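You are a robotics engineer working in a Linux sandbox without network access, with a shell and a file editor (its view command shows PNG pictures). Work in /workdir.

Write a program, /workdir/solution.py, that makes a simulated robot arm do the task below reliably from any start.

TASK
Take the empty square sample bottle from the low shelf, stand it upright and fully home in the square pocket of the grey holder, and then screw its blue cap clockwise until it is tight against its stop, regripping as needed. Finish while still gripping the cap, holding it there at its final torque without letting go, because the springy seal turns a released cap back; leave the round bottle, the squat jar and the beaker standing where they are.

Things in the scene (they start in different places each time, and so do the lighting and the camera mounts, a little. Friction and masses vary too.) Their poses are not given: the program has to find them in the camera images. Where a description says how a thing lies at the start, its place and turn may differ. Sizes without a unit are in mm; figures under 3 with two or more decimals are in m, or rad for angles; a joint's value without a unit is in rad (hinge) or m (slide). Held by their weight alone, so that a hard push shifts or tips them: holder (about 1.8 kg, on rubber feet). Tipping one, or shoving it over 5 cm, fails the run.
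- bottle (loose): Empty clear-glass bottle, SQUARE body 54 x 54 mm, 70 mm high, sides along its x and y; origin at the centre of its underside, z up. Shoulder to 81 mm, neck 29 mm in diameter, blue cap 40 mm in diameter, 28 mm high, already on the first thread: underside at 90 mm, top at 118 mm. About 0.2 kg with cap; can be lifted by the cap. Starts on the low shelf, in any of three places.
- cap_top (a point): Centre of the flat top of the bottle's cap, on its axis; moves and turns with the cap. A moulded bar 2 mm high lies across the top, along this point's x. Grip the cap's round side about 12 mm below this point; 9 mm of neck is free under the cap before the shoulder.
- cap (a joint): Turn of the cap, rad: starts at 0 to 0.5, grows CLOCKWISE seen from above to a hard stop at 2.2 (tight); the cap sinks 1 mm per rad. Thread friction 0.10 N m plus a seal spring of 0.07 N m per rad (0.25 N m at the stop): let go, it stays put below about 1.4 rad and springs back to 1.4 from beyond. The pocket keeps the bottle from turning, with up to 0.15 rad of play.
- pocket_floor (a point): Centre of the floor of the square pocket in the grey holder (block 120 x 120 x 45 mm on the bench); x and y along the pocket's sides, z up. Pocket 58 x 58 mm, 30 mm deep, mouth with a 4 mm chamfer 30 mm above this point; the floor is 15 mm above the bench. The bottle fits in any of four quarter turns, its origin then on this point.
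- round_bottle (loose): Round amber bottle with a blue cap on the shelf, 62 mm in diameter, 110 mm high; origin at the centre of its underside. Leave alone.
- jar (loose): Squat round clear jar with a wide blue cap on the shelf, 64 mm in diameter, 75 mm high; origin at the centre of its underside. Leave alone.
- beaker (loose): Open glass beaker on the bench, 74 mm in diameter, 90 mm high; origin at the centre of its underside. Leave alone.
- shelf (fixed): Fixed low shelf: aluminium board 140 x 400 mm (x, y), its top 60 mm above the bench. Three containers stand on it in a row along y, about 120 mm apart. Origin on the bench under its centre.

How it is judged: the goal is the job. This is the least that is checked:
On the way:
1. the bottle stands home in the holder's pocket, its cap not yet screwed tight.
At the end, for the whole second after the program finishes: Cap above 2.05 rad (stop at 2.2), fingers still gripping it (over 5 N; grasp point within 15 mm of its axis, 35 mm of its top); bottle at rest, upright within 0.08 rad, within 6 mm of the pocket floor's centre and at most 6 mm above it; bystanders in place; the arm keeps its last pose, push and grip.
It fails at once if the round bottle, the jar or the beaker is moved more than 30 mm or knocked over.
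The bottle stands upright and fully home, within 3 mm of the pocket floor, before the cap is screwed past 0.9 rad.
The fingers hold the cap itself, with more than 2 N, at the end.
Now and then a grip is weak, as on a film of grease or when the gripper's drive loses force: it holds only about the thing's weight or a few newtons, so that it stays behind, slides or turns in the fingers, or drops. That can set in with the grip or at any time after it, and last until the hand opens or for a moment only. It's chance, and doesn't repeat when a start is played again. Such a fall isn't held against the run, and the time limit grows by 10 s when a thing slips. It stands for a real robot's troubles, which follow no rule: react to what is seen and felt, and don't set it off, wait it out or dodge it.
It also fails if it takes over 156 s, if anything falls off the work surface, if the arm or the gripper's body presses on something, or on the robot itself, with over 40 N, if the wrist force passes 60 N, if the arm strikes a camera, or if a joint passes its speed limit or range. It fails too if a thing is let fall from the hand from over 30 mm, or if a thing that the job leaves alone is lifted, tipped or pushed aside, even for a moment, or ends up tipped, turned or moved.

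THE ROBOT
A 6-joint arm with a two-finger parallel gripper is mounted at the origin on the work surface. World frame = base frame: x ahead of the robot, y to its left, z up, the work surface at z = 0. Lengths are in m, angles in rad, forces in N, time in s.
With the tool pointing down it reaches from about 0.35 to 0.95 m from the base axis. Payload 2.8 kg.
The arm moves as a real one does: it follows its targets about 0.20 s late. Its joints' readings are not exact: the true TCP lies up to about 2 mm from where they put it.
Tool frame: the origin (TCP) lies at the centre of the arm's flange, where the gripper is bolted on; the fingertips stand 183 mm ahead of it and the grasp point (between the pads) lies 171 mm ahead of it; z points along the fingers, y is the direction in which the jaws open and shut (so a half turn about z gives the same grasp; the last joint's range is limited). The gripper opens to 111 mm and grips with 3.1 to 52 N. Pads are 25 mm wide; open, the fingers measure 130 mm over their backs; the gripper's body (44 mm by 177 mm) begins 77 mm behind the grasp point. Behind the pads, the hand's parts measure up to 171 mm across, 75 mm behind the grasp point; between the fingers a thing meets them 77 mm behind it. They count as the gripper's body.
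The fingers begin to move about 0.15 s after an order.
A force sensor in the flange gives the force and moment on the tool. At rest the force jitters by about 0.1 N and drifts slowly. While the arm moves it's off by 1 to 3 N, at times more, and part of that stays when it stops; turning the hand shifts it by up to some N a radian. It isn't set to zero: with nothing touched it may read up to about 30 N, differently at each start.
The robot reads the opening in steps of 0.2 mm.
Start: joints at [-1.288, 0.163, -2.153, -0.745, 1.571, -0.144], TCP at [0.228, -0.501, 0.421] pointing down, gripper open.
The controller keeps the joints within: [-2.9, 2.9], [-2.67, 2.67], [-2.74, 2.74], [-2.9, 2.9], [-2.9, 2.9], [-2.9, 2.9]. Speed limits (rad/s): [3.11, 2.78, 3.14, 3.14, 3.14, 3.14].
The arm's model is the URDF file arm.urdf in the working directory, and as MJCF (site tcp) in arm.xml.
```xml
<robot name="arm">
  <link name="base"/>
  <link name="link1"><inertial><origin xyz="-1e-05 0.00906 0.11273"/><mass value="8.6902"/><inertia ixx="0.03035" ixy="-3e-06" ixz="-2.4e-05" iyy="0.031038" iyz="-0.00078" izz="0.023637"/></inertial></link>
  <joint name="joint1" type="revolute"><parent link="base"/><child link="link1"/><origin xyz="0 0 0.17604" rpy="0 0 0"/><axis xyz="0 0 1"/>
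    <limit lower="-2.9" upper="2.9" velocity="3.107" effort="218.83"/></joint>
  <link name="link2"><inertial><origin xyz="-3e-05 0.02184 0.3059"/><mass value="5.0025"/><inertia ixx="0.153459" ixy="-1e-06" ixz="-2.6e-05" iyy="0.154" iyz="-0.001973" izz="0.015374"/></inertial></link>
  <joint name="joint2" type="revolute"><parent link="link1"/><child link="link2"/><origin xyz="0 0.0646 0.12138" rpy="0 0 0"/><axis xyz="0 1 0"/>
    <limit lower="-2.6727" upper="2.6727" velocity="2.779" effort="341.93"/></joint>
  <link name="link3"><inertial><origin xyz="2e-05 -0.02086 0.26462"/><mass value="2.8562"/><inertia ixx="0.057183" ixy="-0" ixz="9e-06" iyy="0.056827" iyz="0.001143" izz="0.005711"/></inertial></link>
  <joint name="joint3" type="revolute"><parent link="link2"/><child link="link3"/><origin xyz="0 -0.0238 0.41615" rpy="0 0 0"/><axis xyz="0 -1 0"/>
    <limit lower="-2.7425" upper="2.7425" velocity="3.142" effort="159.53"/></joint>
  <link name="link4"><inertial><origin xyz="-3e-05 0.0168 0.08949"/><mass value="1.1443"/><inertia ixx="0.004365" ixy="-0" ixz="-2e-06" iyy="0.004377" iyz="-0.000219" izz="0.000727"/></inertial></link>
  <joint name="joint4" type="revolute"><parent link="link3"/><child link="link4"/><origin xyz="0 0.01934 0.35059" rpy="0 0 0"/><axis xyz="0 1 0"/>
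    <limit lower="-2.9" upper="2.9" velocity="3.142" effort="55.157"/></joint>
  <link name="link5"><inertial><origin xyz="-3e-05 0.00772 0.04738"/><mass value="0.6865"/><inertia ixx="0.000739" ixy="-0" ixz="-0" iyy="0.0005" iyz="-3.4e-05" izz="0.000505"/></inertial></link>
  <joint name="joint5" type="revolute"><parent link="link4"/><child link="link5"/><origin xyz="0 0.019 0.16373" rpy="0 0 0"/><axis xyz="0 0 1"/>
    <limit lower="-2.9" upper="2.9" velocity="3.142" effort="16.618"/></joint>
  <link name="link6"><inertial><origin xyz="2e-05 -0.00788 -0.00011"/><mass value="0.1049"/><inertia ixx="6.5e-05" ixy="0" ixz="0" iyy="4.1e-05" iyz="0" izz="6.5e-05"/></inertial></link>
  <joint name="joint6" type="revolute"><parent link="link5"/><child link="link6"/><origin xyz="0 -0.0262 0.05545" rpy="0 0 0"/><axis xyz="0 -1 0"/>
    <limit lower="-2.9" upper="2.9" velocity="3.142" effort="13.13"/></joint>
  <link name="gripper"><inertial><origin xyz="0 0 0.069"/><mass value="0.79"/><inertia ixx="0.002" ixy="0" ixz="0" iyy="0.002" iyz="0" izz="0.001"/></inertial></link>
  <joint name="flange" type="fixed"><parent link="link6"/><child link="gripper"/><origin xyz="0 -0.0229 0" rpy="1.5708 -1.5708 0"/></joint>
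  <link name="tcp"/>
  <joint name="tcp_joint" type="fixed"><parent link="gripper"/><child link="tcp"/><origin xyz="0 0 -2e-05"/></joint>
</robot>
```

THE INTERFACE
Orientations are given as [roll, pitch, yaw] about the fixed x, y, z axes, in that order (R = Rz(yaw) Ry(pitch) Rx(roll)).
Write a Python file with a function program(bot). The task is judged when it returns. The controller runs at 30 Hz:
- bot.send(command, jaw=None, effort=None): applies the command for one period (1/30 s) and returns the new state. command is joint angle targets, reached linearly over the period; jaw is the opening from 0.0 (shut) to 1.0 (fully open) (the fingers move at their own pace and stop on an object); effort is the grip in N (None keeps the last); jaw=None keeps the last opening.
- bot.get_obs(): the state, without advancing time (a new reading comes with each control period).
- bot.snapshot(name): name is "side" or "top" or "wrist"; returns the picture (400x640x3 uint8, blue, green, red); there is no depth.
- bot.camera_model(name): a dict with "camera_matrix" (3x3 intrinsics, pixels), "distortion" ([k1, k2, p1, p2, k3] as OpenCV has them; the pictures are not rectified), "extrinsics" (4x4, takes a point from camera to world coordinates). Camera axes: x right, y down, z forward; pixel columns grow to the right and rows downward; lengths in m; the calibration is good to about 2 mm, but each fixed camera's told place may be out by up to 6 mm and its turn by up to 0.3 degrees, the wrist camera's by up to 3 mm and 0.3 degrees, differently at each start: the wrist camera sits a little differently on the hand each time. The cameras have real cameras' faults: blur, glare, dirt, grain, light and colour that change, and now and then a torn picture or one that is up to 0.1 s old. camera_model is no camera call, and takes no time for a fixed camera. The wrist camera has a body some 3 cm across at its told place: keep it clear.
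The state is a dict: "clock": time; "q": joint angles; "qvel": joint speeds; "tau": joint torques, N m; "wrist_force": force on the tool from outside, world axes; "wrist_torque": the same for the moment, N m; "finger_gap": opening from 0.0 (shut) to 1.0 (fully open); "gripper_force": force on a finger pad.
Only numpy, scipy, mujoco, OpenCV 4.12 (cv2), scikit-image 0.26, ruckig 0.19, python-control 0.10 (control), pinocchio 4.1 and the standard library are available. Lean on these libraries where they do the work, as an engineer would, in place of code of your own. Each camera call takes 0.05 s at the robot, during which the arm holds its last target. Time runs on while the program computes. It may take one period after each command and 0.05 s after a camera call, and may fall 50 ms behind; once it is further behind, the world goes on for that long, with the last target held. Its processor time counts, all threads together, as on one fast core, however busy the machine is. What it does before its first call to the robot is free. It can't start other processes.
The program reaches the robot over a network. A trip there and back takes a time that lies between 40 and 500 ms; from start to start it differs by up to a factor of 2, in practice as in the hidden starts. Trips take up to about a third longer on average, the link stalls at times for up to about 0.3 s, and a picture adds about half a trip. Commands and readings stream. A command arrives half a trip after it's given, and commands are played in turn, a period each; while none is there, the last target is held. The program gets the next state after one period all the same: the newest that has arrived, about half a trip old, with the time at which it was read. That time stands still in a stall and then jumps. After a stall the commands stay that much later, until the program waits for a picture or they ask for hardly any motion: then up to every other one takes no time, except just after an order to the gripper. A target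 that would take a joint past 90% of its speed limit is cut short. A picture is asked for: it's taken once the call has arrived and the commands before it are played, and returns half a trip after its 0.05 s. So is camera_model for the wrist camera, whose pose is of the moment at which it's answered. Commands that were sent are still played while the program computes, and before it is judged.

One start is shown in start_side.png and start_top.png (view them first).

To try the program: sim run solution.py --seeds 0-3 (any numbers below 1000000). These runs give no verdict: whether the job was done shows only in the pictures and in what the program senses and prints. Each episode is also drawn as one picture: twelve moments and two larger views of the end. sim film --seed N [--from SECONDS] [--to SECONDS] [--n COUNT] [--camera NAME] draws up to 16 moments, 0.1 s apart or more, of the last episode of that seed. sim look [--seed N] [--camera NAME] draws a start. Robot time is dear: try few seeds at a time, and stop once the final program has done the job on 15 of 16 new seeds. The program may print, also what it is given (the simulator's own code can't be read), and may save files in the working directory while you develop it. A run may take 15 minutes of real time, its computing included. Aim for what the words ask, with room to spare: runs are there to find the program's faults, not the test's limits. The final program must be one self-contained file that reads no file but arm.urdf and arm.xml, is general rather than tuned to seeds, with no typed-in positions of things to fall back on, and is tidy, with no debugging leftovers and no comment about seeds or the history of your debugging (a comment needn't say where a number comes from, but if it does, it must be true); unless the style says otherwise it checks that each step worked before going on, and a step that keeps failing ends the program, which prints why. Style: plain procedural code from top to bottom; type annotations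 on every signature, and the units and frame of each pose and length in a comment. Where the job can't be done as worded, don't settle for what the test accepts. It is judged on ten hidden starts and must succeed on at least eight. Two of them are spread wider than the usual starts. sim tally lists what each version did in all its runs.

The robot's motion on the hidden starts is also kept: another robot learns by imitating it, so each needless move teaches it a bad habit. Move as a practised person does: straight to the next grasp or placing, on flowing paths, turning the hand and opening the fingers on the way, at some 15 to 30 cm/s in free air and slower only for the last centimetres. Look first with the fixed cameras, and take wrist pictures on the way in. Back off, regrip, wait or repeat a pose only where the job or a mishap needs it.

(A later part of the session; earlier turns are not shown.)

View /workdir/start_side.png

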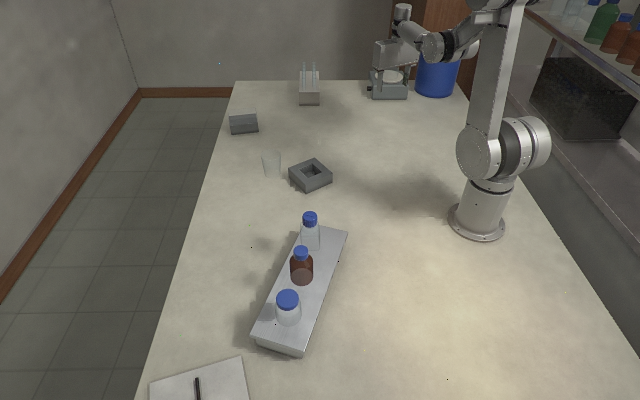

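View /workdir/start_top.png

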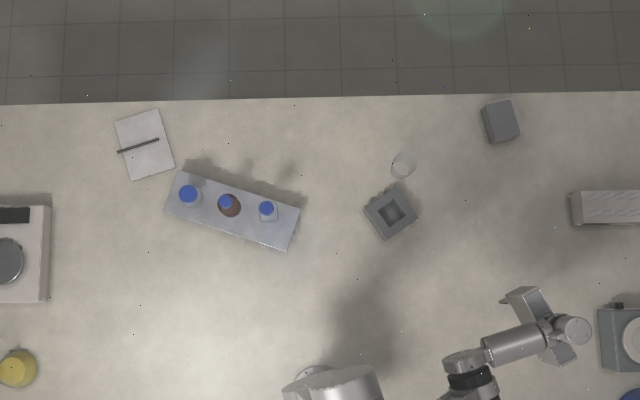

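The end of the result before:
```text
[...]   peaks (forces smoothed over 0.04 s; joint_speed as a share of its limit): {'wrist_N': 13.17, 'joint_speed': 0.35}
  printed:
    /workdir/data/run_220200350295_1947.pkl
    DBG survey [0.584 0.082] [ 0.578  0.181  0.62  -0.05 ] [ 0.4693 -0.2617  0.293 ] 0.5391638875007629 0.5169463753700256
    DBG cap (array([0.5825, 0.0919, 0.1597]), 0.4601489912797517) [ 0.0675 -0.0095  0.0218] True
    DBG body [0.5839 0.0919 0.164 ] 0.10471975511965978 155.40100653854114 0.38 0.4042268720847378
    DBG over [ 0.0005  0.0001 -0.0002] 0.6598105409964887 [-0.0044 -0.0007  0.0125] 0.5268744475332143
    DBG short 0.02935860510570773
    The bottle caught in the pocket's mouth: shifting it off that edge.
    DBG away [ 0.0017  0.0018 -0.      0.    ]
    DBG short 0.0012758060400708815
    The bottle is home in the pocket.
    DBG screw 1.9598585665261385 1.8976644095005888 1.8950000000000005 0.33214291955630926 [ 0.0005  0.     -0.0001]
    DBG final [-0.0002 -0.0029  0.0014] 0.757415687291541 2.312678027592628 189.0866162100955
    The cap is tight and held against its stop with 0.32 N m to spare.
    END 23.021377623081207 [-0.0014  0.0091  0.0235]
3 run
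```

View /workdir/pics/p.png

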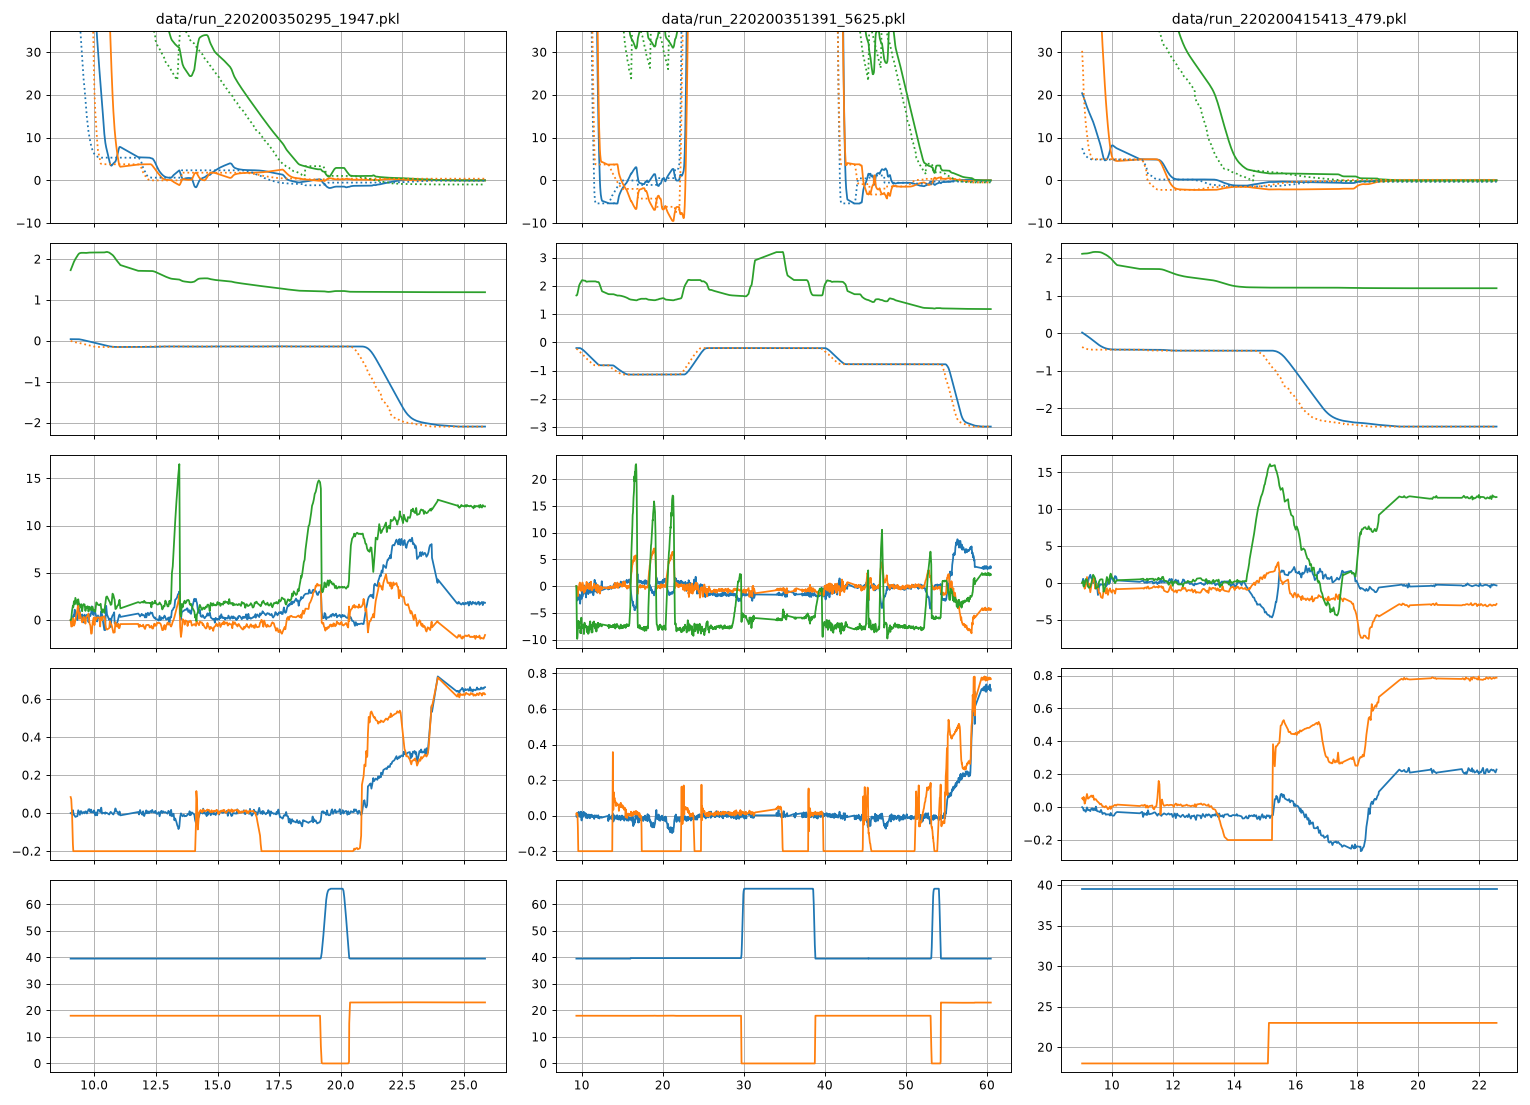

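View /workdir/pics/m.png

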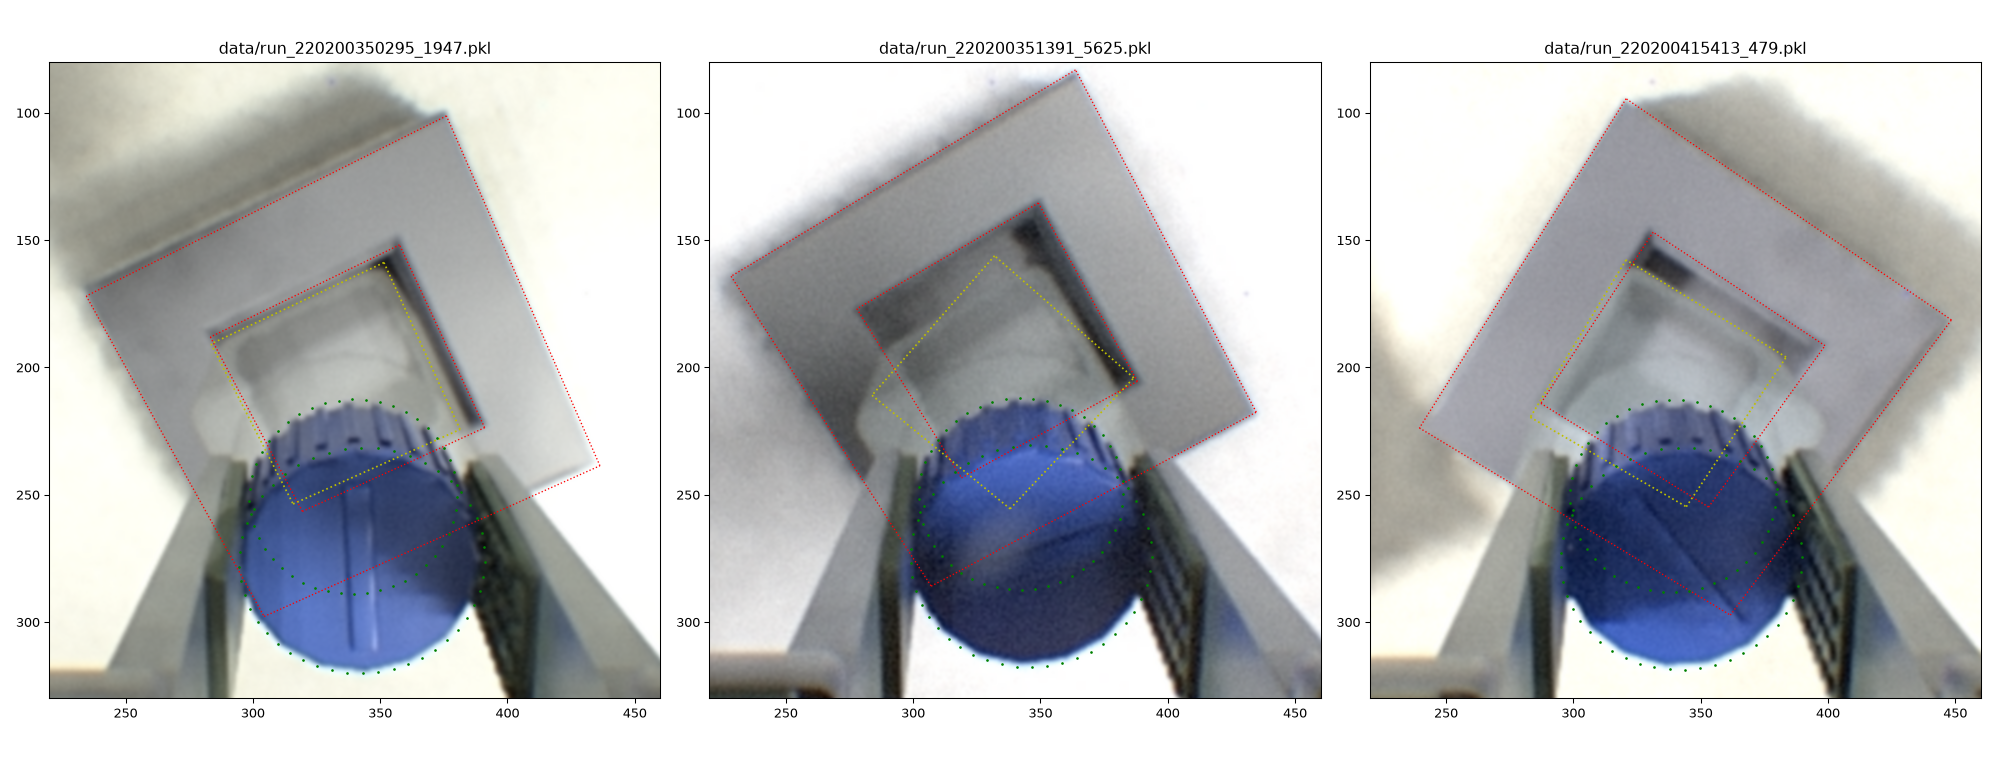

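```bash
cd /workdir; cp dev/head.py dev/head_old.py; python3 - <<'E'
def rep(a,b):
    global t
    assert a in t,a
    t=t.replace(a,b)
def sub(a,b,new):
    global t
    i=t.index(a);j=t.index(b,i);t=t[:i]+new+t[j:]
t=open('dev/head.py').read()
rep('''    scores = edge_contrast(view, lines, 0.03).mean(axis=2).var(axis=1)
    scores = ndimage.gaussian_filter1d(scores, 1.5, mode="wrap")
''','''    profiles = edge_contrast(view, lines, 0.05).mean(axis=2)
    sharp = profiles - ndimage.gaussian_filter1d(profiles, 3.0, mode="nearest")  # drops shadows
    scores = ndimage.gaussian_filter1d(sharp.var(axis=1), 1.5, mode="wrap")
''')
sub("    fits = []\n","def fit_bar",'''    best_cost, best = np.inf, None
    for level in (0.14, 0.22, 0.32, 0.08):  # glare pales the cap, and coloured light tints the rest
        extent = blue_extent(view, guess, reach, level) if best_cost > 0.9 else None
        if extent is not None:
            fit = optimize.least_squares(misfit, guess, loss="cauchy", x_scale=1e-3, args=(extent,))
            pixels = float(np.median(np.abs(fit.fun)))
            cost = pixels + abs(fit.x[2] - guess[2]) / 0.01
            if cost < best_cost:
                best_cost, best = cost, (fit.x, pixels)
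    return best


''')
rep("MOUTH_HALF = 0.032","MOUTH_HALF = 0.0325");rep("+ 0.3 * np.abs(mouth","+ 0.5 * np.abs(mouth")
open('dev/head.py','w').write(t)
t=open('dev/tail.py').read()
rep("def aim(arm: Arm, turn: float, holder: Array) ->","def aim(arm: Arm, bar_in_hand: float, turn: float,\n        holder: Array) ->")
rep("world frame); None if the picture is no good.\"\"\"","world frame); None if the picture is no good. `bar_in_hand` is the bar's heading less the\n    hand's yaw (rad) when the cap was gripped.\"\"\"")
rep("    body_yaw = fit_bar(view, cap)[0] + turn\n",'''    bar, clearness = fit_bar(view, cap)
    twisted = wrap(bar - hand[3] - bar_in_hand, np.pi)  # rad that the cap has turned in the pads
    body_yaw = hand[3] + bar_in_hand + turn + (twisted if clearness > 12 else 0.0)
''')
rep("def insert(arm: Arm, turn: float,","def insert(arm: Arm, bar_in_hand: float, turn: float,");rep("aim(arm, turn, holder)","aim(arm, bar_in_hand, turn, holder)");rep("insert(arm, turn, holder","insert(arm, bar - grip[3], turn, holder")
rep('''            print("DBG short", short)
''','''            print("DBG short", short)
            if short is not None and short > 0.012 and slides_in(arm, home, free):
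                short = lower_until_touch(arm, entry, home, free, 0.02)
                print("DBG slid in", short)
''')
rep("def ease_off",'''def slides_in(arm: Arm, home: Array, free: Array) -> bool:
    """After a touch in the mouth, feel for a moment whether the chamfer guides the bottle in."""
    hold(arm, 0.6, lambda: not 3.0 < load(arm, free)[2] < 23.0)
    below_chamfer = hand_pose(arm["state"]["q"])[2] < home[2] + 0.028
    return load(arm, free)[2] <= 3.0 and below_chamfer


def ease_off''')
sub("        earlier = torques[","    print(\"DBG screw failed",'''        earlier = np.flatnonzero(angles < turned - 0.1)[-4:]
        if len(earlier) and turned > min(0.4, expected):  # past the step as the thread takes hold
            before = float(np.median(torques[earlier]))
            rise = np.median(torques[-3:]) - before
            drift = 0.2 * (np.median(angles[-3:]) - np.median(angles[earlier]))
            if rise > 0.15 + drift:
                print("DBG screw", travel, turned, expected, before, give)
                return before
            if rise < -0.07 - drift:  # the cap slips
                break
''')
open('dev/tail.py','w').write(t)
E
cat > dev/t14.py <<'E'
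from load import *
import head_old as O
np.set_printoptions(precision=1);dd=[]
for fn in sorted(glob.glob('data/run_*')+glob.glob('data/old/*')):
    D,V=load(fn);v=V[0];c=at_height(v,fit_cap(v,np.r_[v['hand'][:2],.164],.04)[0],.164);b0,c0=fit_bar(v,c);b0-=v['hand'][3]
    if len(V)<2 or abs(V[1]['st']['finger_gap']*111-40)>3:continue
    line=f'{fn[-14:]} hover {c0:4.0f}'
    for k in (1,-1) if '479' not in fn[-8:] else (1,2):
        v=V[k];e=v['hand'][:3]-[0,0,.002];f=fit_cap(v,e,.025);c=at_height(v,f[0],e[2]);b,cl=fit_bar(v,c);bo,clo=O.fit_bar(v,c);T=v['T']
        line+=f" | dz {(f[0]-e)[2]*1e3:5.1f} m {f[1]:.1f} bar {wrap(b-v['hand'][3]-b0,np.pi):6.3f} {cl:4.0f} old {wrap(bo-v['hand'][3]-b0,np.pi):6.3f} {clo:4.0f}"
        if k==1:
            w=without(v,cap_rims(c,1.15*np.eye(3)),transform(T,FINGER_SOLID),transform(T,FINGER_SOLID*[1,-1,1]));d=(fit_holder(w,D['holder'],.02)[0]-O.fit_holder(w,D['holder'],.02)[0])[:2]@T[:2,:2]*1e3;dd.append(d);line+=f' {d}'
    print(line)
print(np.mean(dd,0))
E
python3 dev/t14.py
```

```text
_213947105.pkl hover   37 | dz   0.1 m 0.3 bar  0.006   72 old  0.006   24 [-0.5  0.2] | dz   0.1 m 0.6 bar  0.034  160 old  0.034   69
_213950644.pkl hover  260 | dz  -0.0 m 0.6 bar -0.016   39 old -0.016   24 [ 0.1 -0. ] | dz  -0.7 m 0.5 bar  0.024  441 old  0.024  114
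_213953581.pkl hover   81 | dz   0.5 m 0.6 bar -0.015   68 old -0.015   14 [-0.3 -0. ] | dz   7.0 m 1.3 bar -0.012   44 old -0.012   42
_216376398.pkl hover  131 | dz   0.1 m 0.4 bar -0.015   65 old -0.015   17 [-0.3  0. ] | dz  -1.0 m 0.7 bar  0.010   26 old  0.010   28
_216376637.pkl hover  230 | dz  -0.3 m 0.6 bar -0.015   47 old -0.015   17 [0. 0.] | dz  -0.2 m 0.6 bar  0.019  447 old  0.019   75
_216378052.pkl hover   34 | dz  -2.4 m 1.0 bar  0.008   20 old  0.008   21 [-0.  -0.1] | dz  -2.6 m 0.6 bar  0.029   26 old  0.029   22
6828872928.pkl hover  155 | dz  -1.2 m 0.2 bar -0.014  103 old -0.014   47 [ 0.2 -0.2] | dz   2.0 m 0.7 bar  0.016  532 old  0.016  187
6828873742.pkl hover  192 | dz   1.4 m 1.1 bar  0.010   74 old  0.010   25 [ 0.1 -0. ] | dz   1.0 m 0.6 bar  0.026  180 old  0.026   99
6828879540.pkl hover   53 | dz   1.2 m 0.7 bar  0.019   15 old  0.037   11 [ 0.5 -0.6] | dz   1.3 m 0.9 bar  0.028  148 old  0.028  106
6847680878.pkl hover   18 | dz   0.6 m 0.8 bar -0.026   53 old -0.026   22 [-0.2  0.8] | dz  -1.0 m 0.8 bar -0.005  225 old -0.005  249
6849264030.pkl hover   94 | dz   0.9 m 0.6 bar  0.001   89 old  0.001   46 [ 0.1 -0. ] | dz   1.7 m 0.5 bar  0.772  247 old  0.772   84
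40221_5713.pkl hover   80 | dz   1.5 m 0.7 bar  0.001   74 old  0.001   43 [ 0.1 -0. ] | dz   0.1 m 0.6 bar  0.836  288 old  0.836  102
31039_3779.pkl hover  104 | dz  -0.3 m 0.4 bar  0.005   81 old  0.005   82 [-0.4 -0.1] | dz   0.5 m 0.8 bar  0.019   41 old  0.019   38
50295_1947.pkl hover  229 | dz  -0.2 m 0.7 bar -0.001  123 old -0.001   29 [-0.1  0. ] | dz   1.4 m 0.8 bar  0.025  332 old  0.025  189
51391_5625.pkl hover   78 | dz   0.0 m 0.5 bar -0.017   12 old  0.315    6 [-0.1  0.2] | dz   1.7 m 0.5 bar  0.008   35 old  0.008   20
415413_479.pkl hover  313 | dz   0.3 m 1.1 bar  0.007   40 old  0.007   22 [-0.2  0.6] | dz  -0.1 m 1.2 bar  0.027  266 old  0.027  103
[-0.1  0.1]
```

```bash
cd /workdir; cat dev/head.py dev/tail.py | grep -v 'print("DBG' > solution.py; python3 -m pyflakes solution.py; awk 'length>100' solution.py; sim run solution.py --seeds 2000-2007 | tee /tmp/o | grep -v -e drawn -e printed; python3 dev/ends.py
```

View /workdir/pics/m.png

```text
seed 2000: ran (20.84 s, 0.52 s of it while the program computed)
  peaks (forces smoothed over 0.04 s; joint_speed as a share of its limit): {'wrist_N': 14.3, 'joint_speed': 0.35}
    The bottle is home in the pocket.
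    The cap is tight and held against its stop with 0.36 N m to spare.
seed 2001: ran (22.9 s, 0.53 s of it while the program computed)
  peaks (forces smoothed over 0.04 s; joint_speed as a share of its limit): {'wrist_N': 13.79, 'joint_speed': 0.35}
    The bottle is home in the pocket.
    The cap is tight and held against its stop with 0.57 N m to spare.
seed 2002: ran (24.26 s, 0.53 s of it while the program computed)
  peaks (forces smoothed over 0.04 s; joint_speed as a share of its limit): {'wrist_N': 17.28, 'joint_speed': 0.35}
    The bottle is home in the pocket.
    The cap is tight and held against its stop with 0.55 N m to spare.
seed 2003: ran (22.27 s, 0.53 s of it while the program computed)
  peaks (forces smoothed over 0.04 s; joint_speed as a share of its limit): {'wrist_N': 14.68, 'joint_speed': 0.35}
    The bottle is home in the pocket.
    The cap is tight and held against its stop with 0.42 N m to spare.
seed 2004: ran (23.57 s, 0.47 s of it while the program computed)
  peaks (forces smoothed over 0.04 s; joint_speed as a share of its limit): {'wrist_N': 14.47, 'joint_speed': 0.35}
    The bottle is home in the pocket.
    The cap is tight and held against its stop with 0.47 N m to spare.
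seed 2005: ran (24.45 s, 0.47 s of it while the program computed)
  peaks (forces smoothed over 0.04 s; joint_speed as a share of its limit): {'wrist_N': 12.54, 'joint_speed': 0.35}
    The bottle is home in the pocket.
    The cap is tight and held against its stop with 0.32 N m to spare.
seed 2006: ran (22.8 s, 0.49 s of it while the program computed)
  peaks (forces smoothed over 0.04 s; joint_speed as a share of its limit): {'wrist_N': 15.08, 'joint_speed': 0.35}
    The bottle is home in the pocket.
    The cap is tight and held against its stop with 0.41 N m to spare.
seed 2007: ran (24.86 s, 0.49 s of it while the program computed)
  peaks (forces smoothed over 0.04 s; joint_speed as a share of its limit): {'wrist_N': 16.92, 'joint_speed': 0.35}
    The bottle is home in the pocket.
    The cap is tight and held against its stop with 0.38 N m to spare.
8 run
```

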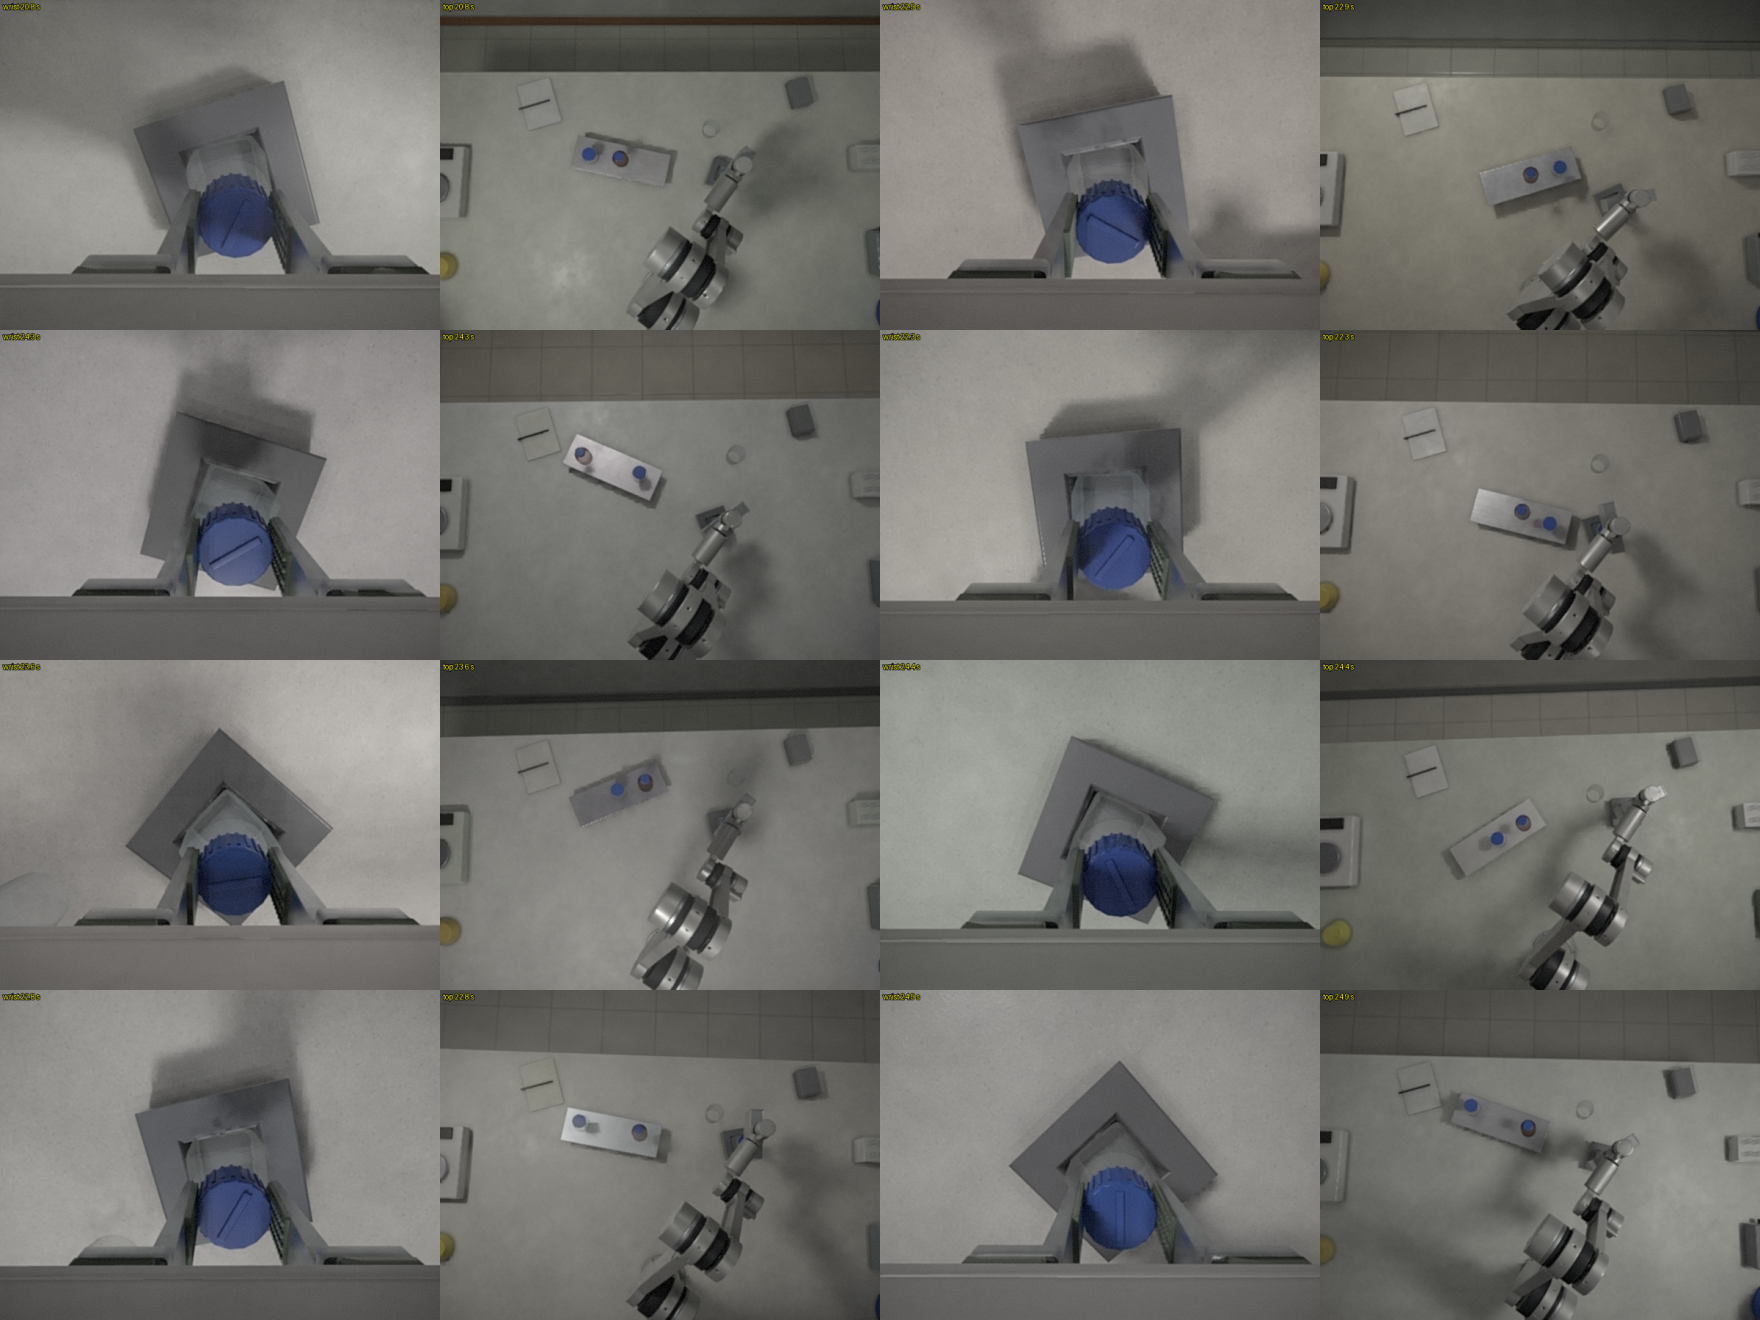

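```bash
cd /workdir; sim run solution.py --seeds 2008-2015 | tee /tmp/o | grep -v -e drawn -e printed; python3 dev/ends.py; sim tally | tail -12; grep -n -i -e DBG -e seed -e pickle solution.py; wc -l solution.py; python3 - <<'E'
import ast
for n in ast.walk(ast.parse(open('/workdir/solution.py').read())):
    if isinstance(n,ast.FunctionDef) and (n.returns is None or any(a.annotation is None for a in n.args.args)):print('unannotated',n.name)
E
```

View /workdir/pics/m.png

```text
seed 2008: ran (31.59 s, 0.47 s of it while the program computed)
  peaks (forces smoothed over 0.04 s; joint_speed as a share of its limit): {'wrist_N': 34.09, 'joint_speed': 0.35}
    The bottle caught in the pocket's mouth: shifting it off that edge.
    The bottle caught in the pocket's mouth: shifting it off that edge.
    The bottle is home in the pocket.
    The cap is tight and held against its stop with 0.45 N m to spare.
seed 2009: ran (24.94 s, 0.5 s of it while the program computed)
  peaks (forces smoothed over 0.04 s; joint_speed as a share of its limit): {'wrist_N': 17.78, 'joint_speed': 0.35}
    The bottle is home in the pocket.
    The cap is tight and held against its stop with 0.54 N m to spare.
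seed 2010: ran (24.19 s, 0.47 s of it while the program computed)
  peaks (forces smoothed over 0.04 s; joint_speed as a share of its limit): {'wrist_N': 18.05, 'joint_speed': 0.35}
    The bottle is home in the pocket.
    The cap is tight and held against its stop with 0.61 N m to spare.
seed 2011: ran (30.1 s, 0.47 s of it while the program computed)
  peaks (forces smoothed over 0.04 s; joint_speed as a share of its limit): {'wrist_N': 13.86, 'joint_speed': 0.35}
    The bottle caught in the pocket's mouth: shifting it off that edge.
    The bottle is home in the pocket.
    The cap is tight and held against its stop with 0.28 N m to spare.
seed 2012: ran (24.45 s, 0.51 s of it while the program computed)
  peaks (forces smoothed over 0.04 s; joint_speed as a share of its limit): {'wrist_N': 19.72, 'joint_speed': 0.35}
    The bottle is home in the pocket.
    The cap is tight and held against its stop with 0.61 N m to spare.
seed 2013: ran (25.02 s, 0.53 s of it while the program computed)
  peaks (forces smoothed over 0.04 s; joint_speed as a share of its limit): {'wrist_N': 15.81, 'joint_speed': 0.35}
    The bottle is home in the pocket.
    The cap is tight and held against its stop with 0.47 N m to spare.
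seed 2014: ran (25.22 s, 0.47 s of it while the program computed)
  peaks (forces smoothed over 0.04 s; joint_speed as a share of its limit): {'wrist_N': 14.64, 'joint_speed': 0.35}
    The bottle is home in the pocket.
    The cap is tight and held against its stop with 0.56 N m to spare.
seed 2015: ran (50.08 s, 1.2 s of it while the program computed)
  peaks (forces smoothed over 0.04 s; joint_speed as a share of its limit): {'wrist_N': 26.45, 'joint_speed': 0.35}
    The bottle caught in the pocket's mouth: shifting it off that edge.
    The bottle caught in the pocket's mouth: shifting it off that edge.
    The bottle caught in the pocket's mouth: shifting it off that edge.
    The bottle does not go in: standing it down for a fresh look and grip.
    The bottle is not home: finding it to take it again.
    The bottle is home in the pocket.
    The cap is tight and held against its stop with 0.38 N m to spare.
8 run
version 12, dev/fault_13.py: 1 runs, on seeds 13; peak wrist force 59 N, highest fall 68 mm, largest shift of a thing to be left alone 0 mm
version 13, dev/fault_14.py: 1 runs, on seeds 14; peak wrist force 16 N, highest fall 88 mm, largest shift of a thing to be left alone 0 mm
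version 14, dev/fault_27.py: 1 runs, on seeds 27; peak wrist force 6 N, highest fall 77 mm, largest shift of a thing to be left alone 0 mm
version 15, dev/fault_19.py: 1 runs, on seeds 19; peak wrist force 16 N, highest fall 28 mm, largest shift of a thing to be left alone 0 mm
version 16, dev/fault_27.py: 1 runs, on seeds 27; peak wrist force 6 N, highest fall 67 mm, largest shift of a thing to be left alone 0 mm
version 17, dev/fault_27.py: 1 runs, on seeds 27; peak wrist force 8 N, highest fall 67 mm, largest shift of a thing to be left alone 0 mm
version 18, dev/fault_27.py: 1 runs, on seeds 27; peak wrist force 39 N, highest fall 77 mm, largest shift of a thing to be left alone 0 mm
version 19, dev/jam.py: 1 runs, on seeds 26; peak wrist force 36 N, highest fall 0 mm, largest shift of a thing to be left alone 0 mm
version 20, dev/fault_14.py: 1 runs, on seeds 14; peak wrist force 15 N, highest fall 68 mm, largest shift of a thing to be left alone 0 mm
version 21, solution.py: 8 runs, on seeds 1000-1007; peak wrist force 31 N, highest fall 0 mm, largest shift of a thing to be left alone 0 mm
version 22, dev/try.py: 3 runs, on seeds 1001,1003-1004; peak wrist force 29 N, highest fall 0 mm, largest shift of a thing to be left alone 0 mm
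version 23, solution.py as it stands: 16 runs, on seeds 2000-2015; peak wrist force 34 N, highest fall 0 mm, largest shift of a thing to be left alone 0 mm
968 solution.py
```

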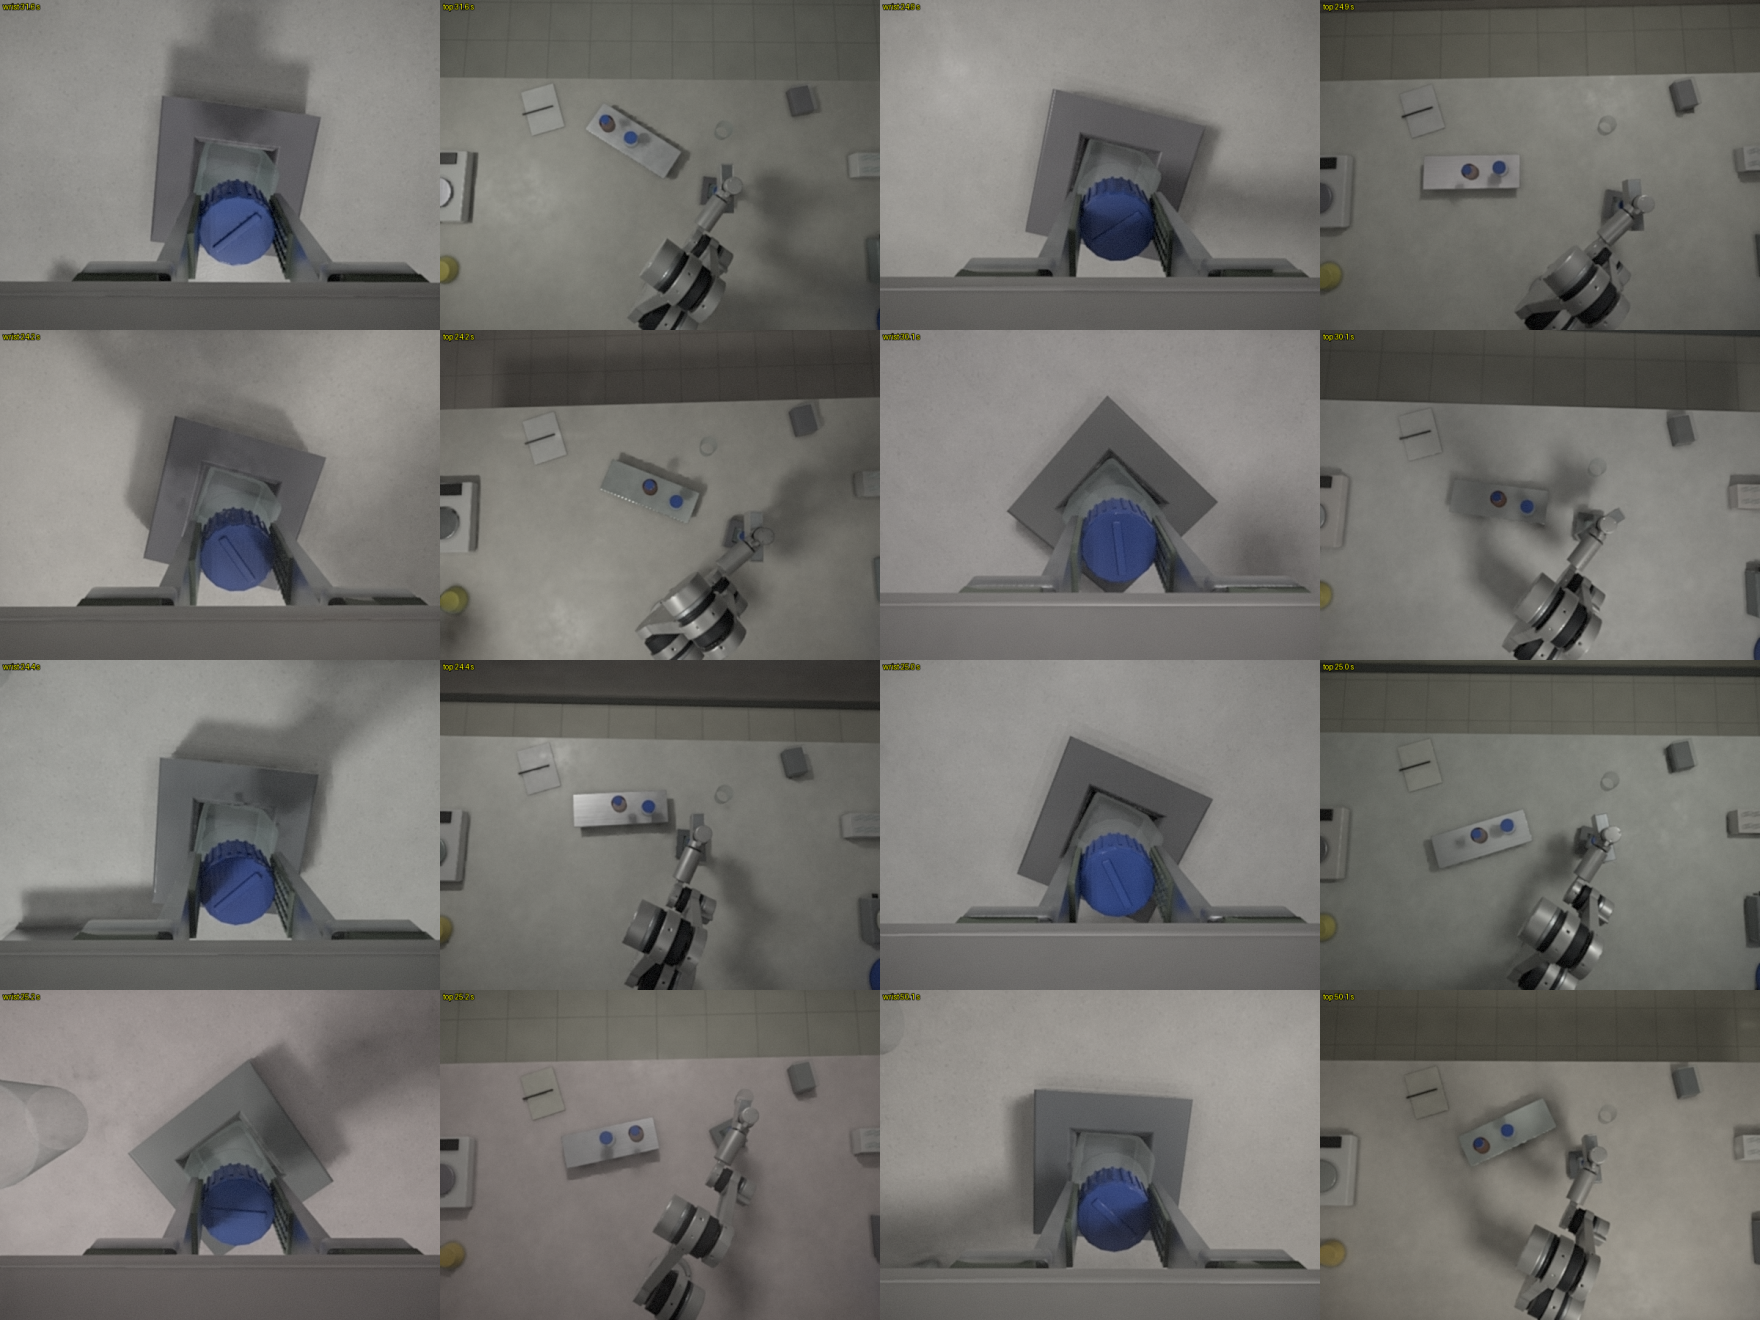

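```bash
cd /workdir; sim tally | head -12
```

```text
versions 1-11: 26 runs
version 12, dev/fault_13.py: 1 runs, on seeds 13; peak wrist force 59 N, highest fall 68 mm, largest shift of a thing to be left alone 0 mm
version 13, dev/fault_14.py: 1 runs, on seeds 14; peak wrist force 16 N, highest fall 88 mm, largest shift of a thing to be left alone 0 mm
version 14, dev/fault_27.py: 1 runs, on seeds 27; peak wrist force 6 N, highest fall 77 mm, largest shift of a thing to be left alone 0 mm
version 15, dev/fault_19.py: 1 runs, on seeds 19; peak wrist force 16 N, highest fall 28 mm, largest shift of a thing to be left alone 0 mm
version 16, dev/fault_27.py: 1 runs, on seeds 27; peak wrist force 6 N, highest fall 67 mm, largest shift of a thing to be left alone 0 mm
version 17, dev/fault_27.py: 1 runs, on seeds 27; peak wrist force 8 N, highest fall 67 mm, largest shift of a thing to be left alone 0 mm
version 18, dev/fault_27.py: 1 runs, on seeds 27; peak wrist force 39 N, highest fall 77 mm, largest shift of a thing to be left alone 0 mm
version 19, dev/jam.py: 1 runs, on seeds 26; peak wrist force 36 N, highest fall 0 mm, largest shift of a thing to be left alone 0 mm
version 20, dev/fault_14.py: 1 runs, on seeds 14; peak wrist force 15 N, highest fall 68 mm, largest shift of a thing to be left alone 0 mm
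version 21, solution.py: 8 runs, on seeds 1000-1007; peak wrist force 31 N, highest fall 0 mm, largest shift of a thing to be left alone 0 mm
version 22, dev/try.py: 3 runs, on seeds 1001,1003-1004; peak wrist force 29 N, highest fall 0 mm, largest shift of a thing to be left alone 0 mm
```

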